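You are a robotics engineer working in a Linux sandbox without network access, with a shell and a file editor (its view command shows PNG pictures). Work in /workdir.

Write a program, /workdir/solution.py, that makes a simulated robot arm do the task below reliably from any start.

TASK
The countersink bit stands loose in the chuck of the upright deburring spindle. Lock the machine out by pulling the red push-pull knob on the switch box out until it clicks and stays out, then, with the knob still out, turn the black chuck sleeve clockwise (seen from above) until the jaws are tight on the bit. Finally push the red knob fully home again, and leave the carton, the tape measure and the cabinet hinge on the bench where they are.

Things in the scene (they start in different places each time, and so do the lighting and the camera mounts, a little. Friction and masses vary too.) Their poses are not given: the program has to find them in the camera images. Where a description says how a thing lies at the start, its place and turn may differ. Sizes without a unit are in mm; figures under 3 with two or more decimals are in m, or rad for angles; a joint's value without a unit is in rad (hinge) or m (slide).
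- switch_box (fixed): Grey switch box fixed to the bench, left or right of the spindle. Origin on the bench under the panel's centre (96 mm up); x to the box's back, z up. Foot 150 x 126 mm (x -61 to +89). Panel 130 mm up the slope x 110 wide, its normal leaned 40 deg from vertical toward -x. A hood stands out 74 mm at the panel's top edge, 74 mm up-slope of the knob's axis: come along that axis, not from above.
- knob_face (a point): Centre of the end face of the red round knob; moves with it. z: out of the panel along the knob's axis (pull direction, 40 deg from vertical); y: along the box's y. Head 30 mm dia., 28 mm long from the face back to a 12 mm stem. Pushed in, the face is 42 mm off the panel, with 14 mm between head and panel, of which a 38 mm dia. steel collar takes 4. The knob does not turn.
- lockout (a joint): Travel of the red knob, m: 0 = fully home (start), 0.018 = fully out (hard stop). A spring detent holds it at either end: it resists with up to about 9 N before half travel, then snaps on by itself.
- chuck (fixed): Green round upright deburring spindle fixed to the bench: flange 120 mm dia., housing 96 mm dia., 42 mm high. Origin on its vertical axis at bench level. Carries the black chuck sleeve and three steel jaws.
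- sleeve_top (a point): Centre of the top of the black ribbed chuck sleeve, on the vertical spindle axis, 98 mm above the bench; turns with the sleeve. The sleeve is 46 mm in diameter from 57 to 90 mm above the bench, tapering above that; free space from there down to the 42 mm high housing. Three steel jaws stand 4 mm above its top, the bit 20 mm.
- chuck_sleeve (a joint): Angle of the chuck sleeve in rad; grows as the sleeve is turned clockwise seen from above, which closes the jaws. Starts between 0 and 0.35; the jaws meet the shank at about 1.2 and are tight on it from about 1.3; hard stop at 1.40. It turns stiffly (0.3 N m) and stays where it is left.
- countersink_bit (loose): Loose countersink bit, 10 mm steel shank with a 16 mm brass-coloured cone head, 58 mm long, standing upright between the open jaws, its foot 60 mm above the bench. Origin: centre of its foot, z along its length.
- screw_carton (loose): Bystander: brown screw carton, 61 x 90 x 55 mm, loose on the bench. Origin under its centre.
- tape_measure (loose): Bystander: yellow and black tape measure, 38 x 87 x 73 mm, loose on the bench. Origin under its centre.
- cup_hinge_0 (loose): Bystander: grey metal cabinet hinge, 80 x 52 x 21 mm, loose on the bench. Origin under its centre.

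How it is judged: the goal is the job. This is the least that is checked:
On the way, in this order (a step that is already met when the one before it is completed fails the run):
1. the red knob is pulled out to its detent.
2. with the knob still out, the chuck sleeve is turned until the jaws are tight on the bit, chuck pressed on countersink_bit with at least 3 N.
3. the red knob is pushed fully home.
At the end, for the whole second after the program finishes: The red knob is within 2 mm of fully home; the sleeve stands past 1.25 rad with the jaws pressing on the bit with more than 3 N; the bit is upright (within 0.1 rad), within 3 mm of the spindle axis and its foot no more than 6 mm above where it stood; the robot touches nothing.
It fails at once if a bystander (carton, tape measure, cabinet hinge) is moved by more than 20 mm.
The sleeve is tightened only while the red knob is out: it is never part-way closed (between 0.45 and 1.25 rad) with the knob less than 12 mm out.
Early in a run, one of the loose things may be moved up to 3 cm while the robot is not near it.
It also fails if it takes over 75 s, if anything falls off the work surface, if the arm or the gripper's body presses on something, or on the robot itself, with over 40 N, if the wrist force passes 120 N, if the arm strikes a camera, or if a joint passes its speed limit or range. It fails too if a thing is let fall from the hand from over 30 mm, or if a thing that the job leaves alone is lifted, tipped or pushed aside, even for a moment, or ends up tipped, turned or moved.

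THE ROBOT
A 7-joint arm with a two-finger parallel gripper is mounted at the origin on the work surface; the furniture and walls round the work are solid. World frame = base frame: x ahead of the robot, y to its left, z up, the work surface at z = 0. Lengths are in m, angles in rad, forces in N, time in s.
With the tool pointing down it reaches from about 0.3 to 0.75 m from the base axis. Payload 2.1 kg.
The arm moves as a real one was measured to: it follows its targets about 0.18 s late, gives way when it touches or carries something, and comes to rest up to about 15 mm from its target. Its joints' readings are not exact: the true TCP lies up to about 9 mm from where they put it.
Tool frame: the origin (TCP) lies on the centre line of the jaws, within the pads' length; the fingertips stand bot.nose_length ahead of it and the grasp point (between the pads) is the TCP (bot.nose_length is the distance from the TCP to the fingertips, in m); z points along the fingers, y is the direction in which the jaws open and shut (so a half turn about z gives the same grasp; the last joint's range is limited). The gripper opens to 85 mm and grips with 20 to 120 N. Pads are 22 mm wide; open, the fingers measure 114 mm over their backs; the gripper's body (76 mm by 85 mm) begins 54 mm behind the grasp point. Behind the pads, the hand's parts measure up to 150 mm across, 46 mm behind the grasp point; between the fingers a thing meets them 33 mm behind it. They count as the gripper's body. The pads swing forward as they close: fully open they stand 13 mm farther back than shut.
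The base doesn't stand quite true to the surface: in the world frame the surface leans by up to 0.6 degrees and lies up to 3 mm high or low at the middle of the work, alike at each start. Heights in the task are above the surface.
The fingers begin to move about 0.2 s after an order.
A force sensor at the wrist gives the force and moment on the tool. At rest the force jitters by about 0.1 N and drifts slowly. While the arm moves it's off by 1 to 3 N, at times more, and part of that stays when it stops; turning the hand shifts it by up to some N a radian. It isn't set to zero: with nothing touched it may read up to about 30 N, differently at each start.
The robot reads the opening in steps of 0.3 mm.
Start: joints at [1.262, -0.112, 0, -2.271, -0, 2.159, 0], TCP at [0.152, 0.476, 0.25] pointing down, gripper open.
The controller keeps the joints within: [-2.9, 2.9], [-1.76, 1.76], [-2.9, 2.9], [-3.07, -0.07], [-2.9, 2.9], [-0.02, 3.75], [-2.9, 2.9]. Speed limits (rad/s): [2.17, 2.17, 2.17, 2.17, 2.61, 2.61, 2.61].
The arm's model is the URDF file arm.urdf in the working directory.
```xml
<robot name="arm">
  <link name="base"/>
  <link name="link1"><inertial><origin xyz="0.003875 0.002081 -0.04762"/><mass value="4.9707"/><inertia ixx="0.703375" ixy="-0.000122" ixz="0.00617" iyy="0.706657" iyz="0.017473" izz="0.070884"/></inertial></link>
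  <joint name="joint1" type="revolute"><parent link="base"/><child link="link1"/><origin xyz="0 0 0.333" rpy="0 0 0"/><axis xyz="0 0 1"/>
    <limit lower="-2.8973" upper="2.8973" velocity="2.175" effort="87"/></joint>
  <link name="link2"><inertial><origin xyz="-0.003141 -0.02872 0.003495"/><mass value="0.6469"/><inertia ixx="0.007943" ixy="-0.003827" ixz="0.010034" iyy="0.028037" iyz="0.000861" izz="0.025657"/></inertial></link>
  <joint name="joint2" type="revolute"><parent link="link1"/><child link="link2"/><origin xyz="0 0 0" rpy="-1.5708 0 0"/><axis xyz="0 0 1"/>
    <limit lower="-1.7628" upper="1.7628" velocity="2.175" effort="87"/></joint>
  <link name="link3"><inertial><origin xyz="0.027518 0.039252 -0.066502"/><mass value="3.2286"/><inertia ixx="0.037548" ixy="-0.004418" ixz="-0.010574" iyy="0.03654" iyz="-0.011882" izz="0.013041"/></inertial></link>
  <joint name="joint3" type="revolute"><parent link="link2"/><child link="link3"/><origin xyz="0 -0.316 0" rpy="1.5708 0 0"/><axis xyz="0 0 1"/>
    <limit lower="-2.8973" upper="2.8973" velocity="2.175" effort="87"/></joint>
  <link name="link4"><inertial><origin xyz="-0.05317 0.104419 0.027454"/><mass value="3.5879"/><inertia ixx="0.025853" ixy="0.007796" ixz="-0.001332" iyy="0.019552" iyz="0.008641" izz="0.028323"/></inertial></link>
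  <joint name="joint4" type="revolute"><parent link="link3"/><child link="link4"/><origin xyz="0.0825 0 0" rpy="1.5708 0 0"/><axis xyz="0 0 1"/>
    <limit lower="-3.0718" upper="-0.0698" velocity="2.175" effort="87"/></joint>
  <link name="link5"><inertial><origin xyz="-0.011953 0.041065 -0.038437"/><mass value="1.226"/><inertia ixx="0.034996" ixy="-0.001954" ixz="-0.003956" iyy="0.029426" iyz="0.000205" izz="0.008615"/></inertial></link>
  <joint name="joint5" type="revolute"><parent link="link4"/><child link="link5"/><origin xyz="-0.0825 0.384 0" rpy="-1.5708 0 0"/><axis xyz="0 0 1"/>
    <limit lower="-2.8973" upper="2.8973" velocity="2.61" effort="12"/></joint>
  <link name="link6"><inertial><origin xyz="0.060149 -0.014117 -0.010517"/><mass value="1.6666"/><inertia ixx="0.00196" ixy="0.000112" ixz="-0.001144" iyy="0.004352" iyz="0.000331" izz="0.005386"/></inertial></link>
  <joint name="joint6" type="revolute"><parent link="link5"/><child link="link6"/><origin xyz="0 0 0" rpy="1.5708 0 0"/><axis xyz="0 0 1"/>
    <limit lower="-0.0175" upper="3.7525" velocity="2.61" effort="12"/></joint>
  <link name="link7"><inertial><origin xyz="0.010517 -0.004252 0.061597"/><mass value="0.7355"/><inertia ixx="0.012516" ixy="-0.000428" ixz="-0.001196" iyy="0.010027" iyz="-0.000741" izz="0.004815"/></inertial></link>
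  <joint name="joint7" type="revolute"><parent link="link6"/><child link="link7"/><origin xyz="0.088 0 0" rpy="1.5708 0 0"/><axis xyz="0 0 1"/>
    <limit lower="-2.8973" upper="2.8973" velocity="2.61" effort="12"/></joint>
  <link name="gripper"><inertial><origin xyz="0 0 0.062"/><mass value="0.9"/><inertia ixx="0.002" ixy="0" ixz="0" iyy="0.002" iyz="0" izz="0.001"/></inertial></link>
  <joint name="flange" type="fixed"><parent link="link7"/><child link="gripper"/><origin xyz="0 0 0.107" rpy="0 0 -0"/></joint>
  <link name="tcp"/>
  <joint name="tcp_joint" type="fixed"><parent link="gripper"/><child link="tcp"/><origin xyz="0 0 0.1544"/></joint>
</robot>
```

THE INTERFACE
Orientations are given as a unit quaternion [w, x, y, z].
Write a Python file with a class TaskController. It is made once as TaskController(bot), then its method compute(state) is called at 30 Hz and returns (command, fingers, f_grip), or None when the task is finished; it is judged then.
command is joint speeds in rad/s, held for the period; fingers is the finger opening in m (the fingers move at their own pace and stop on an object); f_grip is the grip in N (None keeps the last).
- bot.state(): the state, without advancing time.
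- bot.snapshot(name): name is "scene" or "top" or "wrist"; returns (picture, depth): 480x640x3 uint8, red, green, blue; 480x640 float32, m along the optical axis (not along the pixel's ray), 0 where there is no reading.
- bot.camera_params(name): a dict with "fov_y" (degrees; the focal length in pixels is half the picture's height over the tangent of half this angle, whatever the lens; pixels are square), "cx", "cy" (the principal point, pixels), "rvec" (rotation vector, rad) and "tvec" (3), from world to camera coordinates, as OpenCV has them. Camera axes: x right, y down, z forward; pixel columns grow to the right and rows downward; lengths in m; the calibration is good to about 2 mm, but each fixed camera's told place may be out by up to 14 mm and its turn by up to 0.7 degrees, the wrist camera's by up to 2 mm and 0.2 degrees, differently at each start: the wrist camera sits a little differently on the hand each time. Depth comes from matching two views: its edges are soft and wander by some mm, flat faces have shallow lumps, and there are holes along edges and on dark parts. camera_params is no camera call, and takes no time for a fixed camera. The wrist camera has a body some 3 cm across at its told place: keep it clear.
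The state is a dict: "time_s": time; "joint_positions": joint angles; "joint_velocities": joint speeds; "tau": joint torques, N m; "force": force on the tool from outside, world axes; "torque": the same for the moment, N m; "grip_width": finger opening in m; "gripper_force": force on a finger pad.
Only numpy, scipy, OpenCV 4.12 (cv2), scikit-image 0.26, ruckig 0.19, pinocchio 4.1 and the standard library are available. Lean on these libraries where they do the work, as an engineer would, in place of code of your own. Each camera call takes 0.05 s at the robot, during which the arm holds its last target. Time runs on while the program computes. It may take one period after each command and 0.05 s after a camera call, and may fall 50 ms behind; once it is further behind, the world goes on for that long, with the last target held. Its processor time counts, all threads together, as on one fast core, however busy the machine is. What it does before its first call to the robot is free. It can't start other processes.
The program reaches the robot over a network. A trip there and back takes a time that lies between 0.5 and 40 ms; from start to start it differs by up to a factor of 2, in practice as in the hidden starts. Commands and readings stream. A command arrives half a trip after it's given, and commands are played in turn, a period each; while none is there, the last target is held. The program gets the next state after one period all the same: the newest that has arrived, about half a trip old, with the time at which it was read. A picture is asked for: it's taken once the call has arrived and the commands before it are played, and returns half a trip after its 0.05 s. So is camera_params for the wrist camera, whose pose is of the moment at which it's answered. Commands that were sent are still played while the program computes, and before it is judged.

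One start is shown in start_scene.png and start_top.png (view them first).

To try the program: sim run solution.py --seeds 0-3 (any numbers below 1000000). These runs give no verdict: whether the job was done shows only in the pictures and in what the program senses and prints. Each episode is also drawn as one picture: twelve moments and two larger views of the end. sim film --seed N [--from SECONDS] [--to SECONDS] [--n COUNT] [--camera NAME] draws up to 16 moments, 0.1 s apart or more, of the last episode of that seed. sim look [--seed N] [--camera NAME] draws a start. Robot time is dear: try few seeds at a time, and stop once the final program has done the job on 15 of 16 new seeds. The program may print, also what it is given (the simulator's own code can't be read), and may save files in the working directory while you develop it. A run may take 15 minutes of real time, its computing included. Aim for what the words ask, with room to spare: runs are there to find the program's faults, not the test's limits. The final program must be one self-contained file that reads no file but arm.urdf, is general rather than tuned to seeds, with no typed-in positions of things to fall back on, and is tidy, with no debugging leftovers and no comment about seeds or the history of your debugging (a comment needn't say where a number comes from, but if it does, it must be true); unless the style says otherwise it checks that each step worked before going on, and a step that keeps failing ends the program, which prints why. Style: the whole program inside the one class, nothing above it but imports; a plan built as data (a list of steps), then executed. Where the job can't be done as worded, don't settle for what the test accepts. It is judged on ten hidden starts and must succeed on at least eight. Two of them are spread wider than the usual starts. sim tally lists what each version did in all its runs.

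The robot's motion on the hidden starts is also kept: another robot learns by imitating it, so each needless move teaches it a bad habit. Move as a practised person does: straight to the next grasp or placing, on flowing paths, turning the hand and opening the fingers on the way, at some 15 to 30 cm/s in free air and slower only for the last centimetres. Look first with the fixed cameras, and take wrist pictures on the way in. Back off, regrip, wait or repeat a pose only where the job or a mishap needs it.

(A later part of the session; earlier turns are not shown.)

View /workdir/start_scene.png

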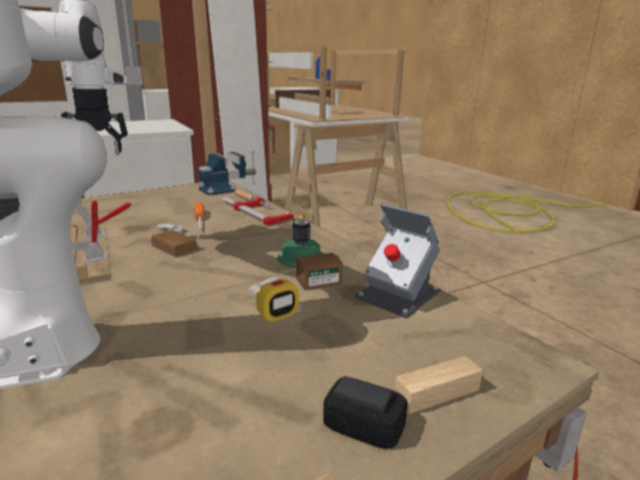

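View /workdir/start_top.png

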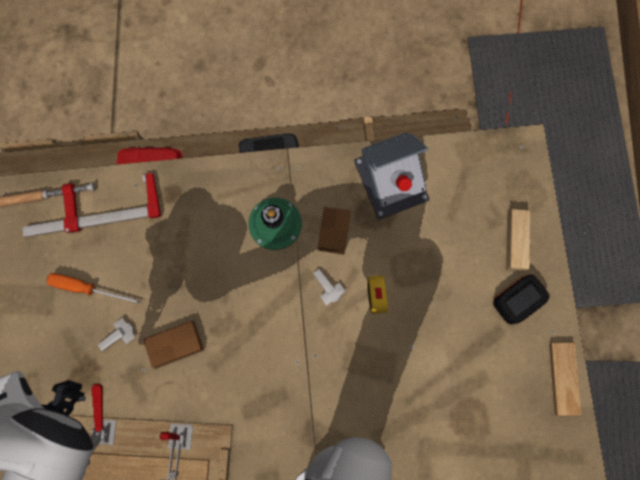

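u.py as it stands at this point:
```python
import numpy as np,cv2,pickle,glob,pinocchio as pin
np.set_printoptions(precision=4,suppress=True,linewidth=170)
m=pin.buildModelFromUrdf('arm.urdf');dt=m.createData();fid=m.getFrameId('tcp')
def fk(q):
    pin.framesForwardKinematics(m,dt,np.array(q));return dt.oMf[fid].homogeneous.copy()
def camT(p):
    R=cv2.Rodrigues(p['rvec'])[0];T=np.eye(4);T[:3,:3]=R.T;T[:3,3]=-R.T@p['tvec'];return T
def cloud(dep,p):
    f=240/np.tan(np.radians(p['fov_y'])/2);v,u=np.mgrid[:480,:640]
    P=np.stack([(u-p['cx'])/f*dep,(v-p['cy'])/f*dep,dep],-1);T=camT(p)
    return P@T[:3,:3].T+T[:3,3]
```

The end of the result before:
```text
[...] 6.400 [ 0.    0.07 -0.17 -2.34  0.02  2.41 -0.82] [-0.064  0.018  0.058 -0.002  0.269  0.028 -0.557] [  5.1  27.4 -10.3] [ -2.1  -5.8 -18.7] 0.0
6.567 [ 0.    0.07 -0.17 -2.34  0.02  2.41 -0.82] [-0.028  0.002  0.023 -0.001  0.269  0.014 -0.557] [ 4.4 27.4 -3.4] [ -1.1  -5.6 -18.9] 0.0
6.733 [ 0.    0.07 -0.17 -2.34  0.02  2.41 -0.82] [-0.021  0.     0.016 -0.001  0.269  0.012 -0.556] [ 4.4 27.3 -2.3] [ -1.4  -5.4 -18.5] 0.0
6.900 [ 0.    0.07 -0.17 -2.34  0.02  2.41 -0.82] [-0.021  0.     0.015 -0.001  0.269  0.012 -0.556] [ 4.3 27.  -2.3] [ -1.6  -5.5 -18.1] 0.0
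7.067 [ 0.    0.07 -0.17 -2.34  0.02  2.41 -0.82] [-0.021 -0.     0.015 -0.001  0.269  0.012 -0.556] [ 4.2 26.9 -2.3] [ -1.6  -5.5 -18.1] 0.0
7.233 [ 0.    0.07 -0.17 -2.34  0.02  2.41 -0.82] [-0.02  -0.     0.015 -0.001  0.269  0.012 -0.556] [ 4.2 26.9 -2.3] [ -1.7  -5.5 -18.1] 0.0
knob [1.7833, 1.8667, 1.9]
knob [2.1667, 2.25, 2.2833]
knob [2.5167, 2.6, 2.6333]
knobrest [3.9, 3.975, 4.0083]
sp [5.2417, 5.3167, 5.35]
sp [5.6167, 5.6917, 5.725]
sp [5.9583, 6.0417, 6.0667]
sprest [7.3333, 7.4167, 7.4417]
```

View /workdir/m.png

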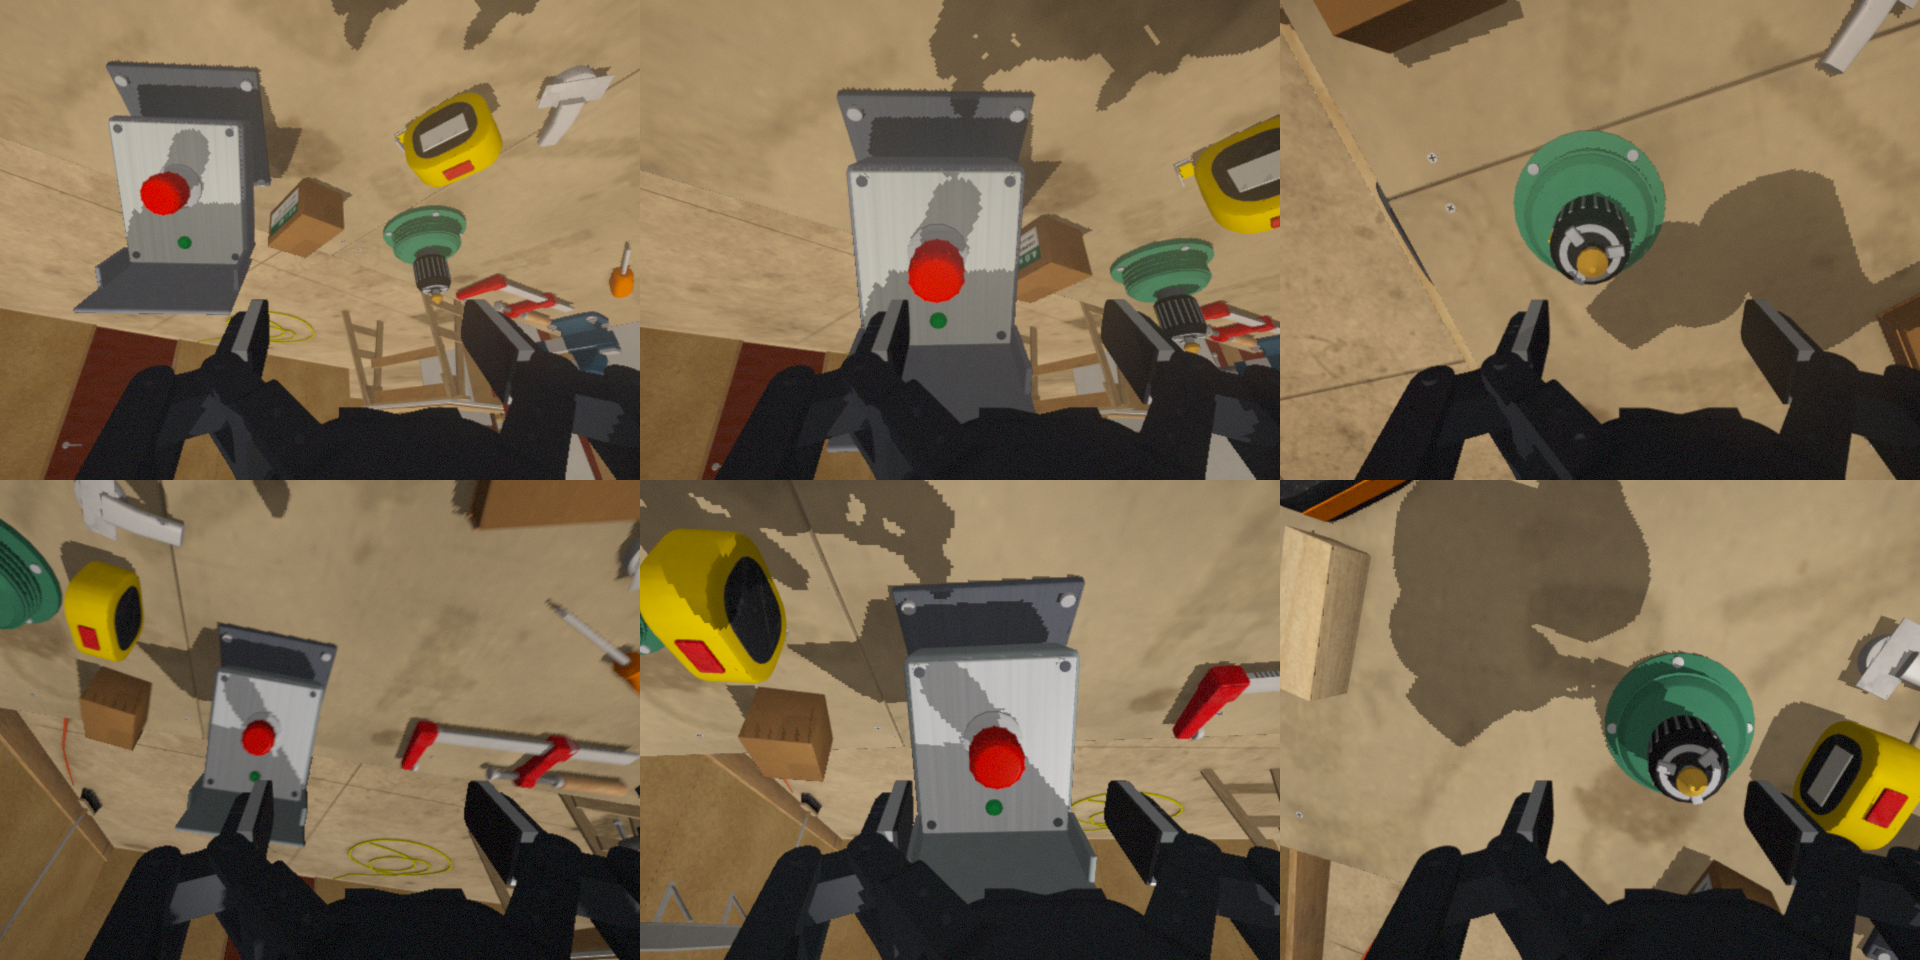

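```bash
cd /workdir; cat > idn.py <<'E'
from u import *
from scipy.optimize import lsq_linear
from scipy.signal import savgol_filter
log,pics,found=pickle.load(open('d/e-183.pkl','rb'))
t=np.array([s['time_s'] for s,_,_ in log]);Q=np.array([s['joint_positions'] for s,_,_ in log]);V=np.array([s['joint_velocities'] for s,_,_ in log]);TA=np.array([s['tau'] for s,_,_ in log]);QT=np.array([q for _,q,_ in log])
print(np.diff(t)[:8], np.unique(np.diff(t).round(3)))
for delay in (0.03,0.05,0.06,0.07,0.09):
  A=[];b=[]
  for i in range(5,len(t)-2):
    if np.diff(t[i-4:i+2]).max()>.045: continue
    qt=np.array([np.interp(t[i]-delay,t,QT[:,j]) for j in range(7)]);e=qt-Q[i]
    J=pin.computeFrameJacobian(m,dt,Q[i],fid,pin.LOCAL_WORLD_ALIGNED).copy()
    J[:3]+=pin.skew(fk(Q[i])[:3,2]*.1544)@J[3:]
    g=pin.computeGeneralizedGravity(m,dt,Q[i]).copy()
    a=(V[i+1]-V[i-1])/(t[i+1]-t[i-1]); inert=pin.rnea(m,dt,Q[i],V[i],a)-g
    A.append(np.c_[np.diag(e),J[:3].T@J[:3]@e,J[3:].T@J[3:]@e,-np.diag(V[i]),-J[:3].T@J[:3]@V[i],-J[3:].T@J[3:]@V[i],np.eye(7)]);b.append(TA[i]-g)
  A=np.vstack(A);b=np.concatenate(b);x=np.linalg.lstsq(A,b,rcond=None)[0];print(delay,x.round(2),np.std(A@x-b))
for i in range(10,len(t),12): print(V[i].round(2),(TA[i]-pin.computeGeneralizedGravity(m,dt,Q[i])).round(2))
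E
python3 idn.py
cat > post.py <<'E'
from u import *
from scipy.spatial.transform import Rotation
def ik(p,R,q,rest,W,n=80):
    for _ in range(n):
        T=fk(q);J=pin.computeFrameJacobian(m,dt,q,fid,pin.LOCAL_WORLD_ALIGNED)
        e=np.r_[p-T[:3,3],pin.log3(R@T[:3,:3].T)]
        Ji=(J/W).T@np.linalg.inv((J/W)@J.T+1e-5*np.eye(6));nn=.3*(rest-q)
        d=Ji@(e-J@nn)+nn;q=q+d*min(1,.3/abs(d).max())
    return q,np.linalg.norm(e),np.linalg.svd(J)[1][-1]
for x,y,yaw in [(.534,.199,.03),(.573,-.184,.73),(.588,-.289,.17),(.565,.14,-.22),(.553,-.24,-.38),(.53,.176,.39),(.44,-.1,-.3),(.49,.22,.33),(.44,.2,-.5),(.42,-.2,.3),(.42,0,0),(.6,.3,-.6)]:
    R=Rotation.from_euler('ZYX',[yaw,-np.radians(40),np.pi]).as_matrix()
    az=np.arctan2(y,x);rest=np.array([az,.1,0,-2.3,0,2.6,0]);print(x,y,yaw)
    for W in ([1,1,1,1,1,1,1],[.3,1,.3,1,1,1,.5]):
      for back in (0,.1):
        q,e,sv=ik(np.array([x,y,.12])-back*R[:,2],R,rest.copy(),rest,np.array(W,float));print('   ',back,q.round(2),'%.4f %.3f'%(e,sv))
E
python3 post.py
```

```text
[0.15   0.0333 0.0334 0.0333 0.0333 0.0334 0.0333 0.0333] [0.033 0.142 0.15 ]
0.03 [ 19.82  18.19  24.06  10.9   21.2    8.23   7.66 185.53   9.42   3.87   4.2    4.57   2.14   3.09  -0.33   1.51  27.26   2.58  -0.05  -0.63   0.1    0.77  -0.09   0.23
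  -0.05] 0.37927117142097905
0.05 [ 23.87  20.45  29.77  13.56  24.47   9.91   8.22 217.82  10.77   4.33   4.67   5.4    2.93   3.33  -0.07   1.47  29.28   2.6   -0.04  -0.57   0.09   0.69  -0.08   0.2
  -0.04] 0.32777162196708226
0.06 [ 26.09  21.71  33.16  15.09  26.16  10.99   8.46 237.36  11.51   4.53   4.91   5.84   3.36   3.41   0.09   1.44  30.39   2.6   -0.03  -0.53   0.08   0.64  -0.07   0.18
  -0.03] 0.2973644981137267
0.07 [ 28.31  23.    36.76  16.73  27.77  12.25   8.67 259.28  12.24   4.68   5.15   6.25   3.81   3.45   0.27   1.39  31.54   2.58  -0.02  -0.49   0.07   0.59  -0.06   0.17
  -0.02] 0.26464587631276215
0.09 [ 32.49  25.52  44.01  20.16  30.57  15.43   9.03 311.25  13.61   4.78   5.53   6.84   4.69   3.35   0.67   1.27  33.83   2.47   0.01  -0.39   0.05   0.48  -0.04   0.13
  -0.01] 0.1938981217892056
[-0.03 -0.02 -0.05 -0.08 -0.   -0.    0.  ] [-2.17 -2.79 -1.87 -0.56 -0.4   0.2  -0.35]
[-0.3  -0.56 -0.17 -0.57 -0.1   0.12 -0.3 ] [-1.06 -3.1  -0.76 -0.07 -0.92  0.53 -0.53]
[-0.44 -0.58 -0.16 -0.54 -0.13  0.18 -0.32] [-1.21 -2.04 -0.77  0.14 -0.87  0.62 -0.49]
[-0.61 -0.48 -0.24 -0.39 -0.06  0.19 -0.52] [-1.11 -1.62 -0.52  0.21 -0.86  0.66 -0.55]
[-0.64 -0.16 -0.35 -0.16  0.    0.25 -0.69] [-0.74 -0.97 -0.54  0.48  0.45  0.7  -0.48]
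[-0.41  0.09 -0.39  0.    0.47  0.27 -0.9 ] [-0.46  1.6  -0.48  2.17  0.87  0.68 -0.55]
[-0.08  0.56 -0.37  0.45  0.87  0.   -1.03] [-0.68  1.25 -0.26  2.68  0.84  0.57 -0.56]
[-0.42  0.9   0.03  0.7   1.   -0.54 -0.98] [-1.5   1.09  1.01  2.78  0.69 -0.49 -0.48]
[-0.32  0.48  0.33  0.31  0.2  -0.05 -0.13] [ 0.04 -0.58  1.98  1.56  0.91 -0.55 -0.56]
[-0.26  0.1   0.36  0.03  0.08  0.12 -0.04] [-1.02 -0.27  0.7   2.13  0.65  0.59 -0.52]
[-0.02 -0.    0.01  0.01  0.    0.    0.  ] [-0.78 -0.31  0.67  2.23  0.74  0.59 -0.5 ]
[ 0.  0. -0. -0. -0.  0.  0.] [-0.81 -0.19  0.69  2.15  0.75  0.58 -0.48]
[-0.12  0.    0.11  0.01  0.    0.   -0.  ] [-1.67 -1.26  0.26  2.3   0.19  0.76 -0.47]
[ 0.   -0.4   0.34 -0.21 -0.38  0.04  0.38] [ 4.   -3.2   4.23 -0.15 -1.2   0.42  0.63]
[ 0.32 -0.24  0.28 -0.08 -0.86  0.02  0.74] [ 4.01 -0.51  3.84 -0.39 -1.2  -0.26  0.55]
[ 0.45 -0.    0.15  0.18 -0.92 -0.24  0.8 ] [ 0.62 -0.91  0.53  2.95 -0.95 -0.55  0.43]
[ 0.23  0.24 -0.01  0.26 -0.27 -0.19  0.22] [ 2.03  0.72  1.18  2.3  -1.03 -0.55  0.54]
[ 0.05  0.18 -0.07  0.   -0.01  0.14  0.  ] [ 0.44 -2.26 -0.59  2.5  -0.94  0.71  0.38]
[ 0.05  0.04 -0.04  0.   -0.    0.03 -0.  ] [ 0.33 -1.4  -0.72  1.4  -0.54  0.78  0.35]
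[ 0.    0.   -0.01  0.   -0.   -0.    0.  ] [ 0.42 -0.9  -0.7   1.23 -0.57  0.69  0.41]
0.534 0.199 0.03
    0 [ 0.05  0.21  0.25 -2.35 -2.    2.91  2.19] 0.0001 0.102
    0.1 [ 0.31 -0.16  0.01 -2.62 -1.58  2.96  1.8 ] 0.0001 0.075
    0 [ 1.26  0.38 -0.72 -2.59  0.42  3.5   0.19] 0.0000 0.084
    0.1 [-0.7  -0.38  1.26 -2.81  0.14  3.29  0.47] 0.0000 0.065
0.573 -0.184 0.73
    0 [-0.77  0.34  0.32 -2.18  1.04  2.5  -2.07] 0.0000 0.188
    0.1 [-0.61  0.13 -0.01 -2.23  0.96  2.27 -2.02] 0.0000 0.214
    0 [-1.65  0.79  1.17 -2.26 -0.08  2.78 -1.33] 0.0000 0.170
    0.1 [-0.84  0.13  0.23 -2.23  0.93  2.29 -2.01] 0.0000 0.207
0.588 -0.289 0.17
    0 [-1.57  0.73  0.98 -2.25 -0.34  3.12 -0.69] 0.0000 0.163
    0.1 [-0.62  0.1   0.03 -2.31  1.2   2.65 -1.79] 0.0000 0.162
    0 [-1.55  0.71  0.98 -2.25 -0.21  3.13 -0.79] 0.0000 0.162
    0.1 [-0.8   0.1   0.21 -2.31  1.19  2.67 -1.78] 0.0000 0.161
0.565 0.14 -0.22
    0 [ 0.17  0.22  0.06 -2.34 -1.78  2.84  2.13] 0.0001 0.113
    0.1 [ 0.19 -0.12  0.11 -2.58 -1.4   2.82  1.81] 0.0001 0.102
    0 [ 1.39  0.51 -0.95 -2.53  0.38  3.37  0.44] 0.0000 0.104
    0.1 [ 0.04 -0.12  0.26 -2.58 -1.39  2.84  1.81] 0.0000 0.096
0.553 -0.24 -0.38
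    0 [-0.47  0.32  0.03 -2.53 -0.07  3.55  0.01] 0.0000 0.120
    0.1 [-0.38 -0.05 -0.11 -2.75 -0.24  3.4   0.15] 0.0000 0.042
    0 [-0.49  0.32  0.06 -2.53 -0.04  3.55 -0.01] 0.0000 0.121
    0.1 [-0.28 -0.05 -0.19 -2.75 -0.2   3.4   0.12] 0.0000 0.042
0.53 0.176 0.39
    0 [ 0.21  0.25  0.04 -2.67 -0.17  3.61  0.04] 0.0000 0.117
    0.1 [ 0.49 -0.17 -0.29 -2.88 -0.3   3.42  0.12] 0.0000 0.061
    0 [ 0.15  0.25  0.12 -2.67 -0.13  3.61 -0.  ] 0.0000 0.117
    0.1 [ 0.61 -0.18 -0.38 -2.89 -0.17  3.42  0.01] 0.0000 0.060
0.44 -0.1 -0.3
    0 [-0.16  0.08  0.03 -2.99  0.19  3.77 -0.02] 0.0000 0.119
    0.1 [-0.31 -0.56  0.21 -3.22  0.11  3.36  0.09] 0.0000 0.092
    0 [-0.12  0.08 -0.02 -2.99  0.18  3.77 -0.02] 0.0000 0.116
    0.1 [-0.32 -0.56  0.2  -3.22  0.08  3.36  0.11] 0.0000 0.091
0.49 0.22 0.33
    0 [ 0.55  0.22 -0.04 -2.73  0.23  3.64 -0.06] 0.0000 0.115
    0.1 [ 0.2  -0.23  0.36 -2.95  0.3   3.42 -0.06] 0.0000 0.072
    0 [ 0.64  0.22 -0.14 -2.73  0.18  3.64 -0.01] 0.0000 0.113
    0.1 [ 0.11 -0.24  0.41 -2.95  0.16  3.42  0.05] 0.0000 0.069
0.44 0.2 -0.5
    0 [ 0.54  0.04  0.06 -2.57 -1.34  2.51  2.27] 0.0000 0.161
    0.1 [ 0.24 -0.28  0.54 -2.68 -0.9   2.45  1.98] 0.0000 0.129
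    0 [ 0.58  0.04  0.01 -2.57 -1.34  2.52  2.27] 0.0000 0.162
    0.1 [-0.41 -0.7   1.28 -2.74 -0.03  2.69  1.37] 0.0000 0.122
0.42 -0.2 0.3
    0 [-0.49 -0.04 -0.07 -2.67  1.56  2.64 -2.28] 0.0001 0.128
    0.1 [ 0.2  -0.73 -1.13 -2.92 -0.02  2.84 -1.18] 0.0000 0.111
    0 [-0.46 -0.04 -0.09 -2.67  1.56  2.64 -2.28] 0.0000 0.127
    0.1 [ 0.2  -0.73 -1.13 -2.92 -0.03  2.84 -1.17] 0.0000 0.111
0.42 0 0
    0 [-0.    0.04 -0.   -3.08  0.    3.82 -0.  ] 0.0000 0.123
    0.1 [-0.   -0.75 -0.   -3.33 -0.    3.28 -0.  ] 0.0000 0.069
    0 [ 0.    0.04 -0.   -3.08  0.    3.82 -0.  ] 0.0000 0.123
    0.1 [-0.   -0.75 -0.   -3.33 -0.    3.28 -0.  ] 0.0000 0.069
0.6 0.3 -0.6
    0 [ 1.53  0.8  -0.99 -2.   -0.09  2.67  1.44] 0.0000 0.166
    0.1 [ 0.95  0.32 -0.23 -1.99 -0.85  2.28  1.91] 0.0000 0.188
    0 [ 1.54  0.82 -1.01 -2.   -0.04  2.67  1.41] 0.0000 0.167
    0.1 [ 1.8   0.67 -1.17 -2.04 -0.12  2.5   1.46] 0.0000 0.148
```

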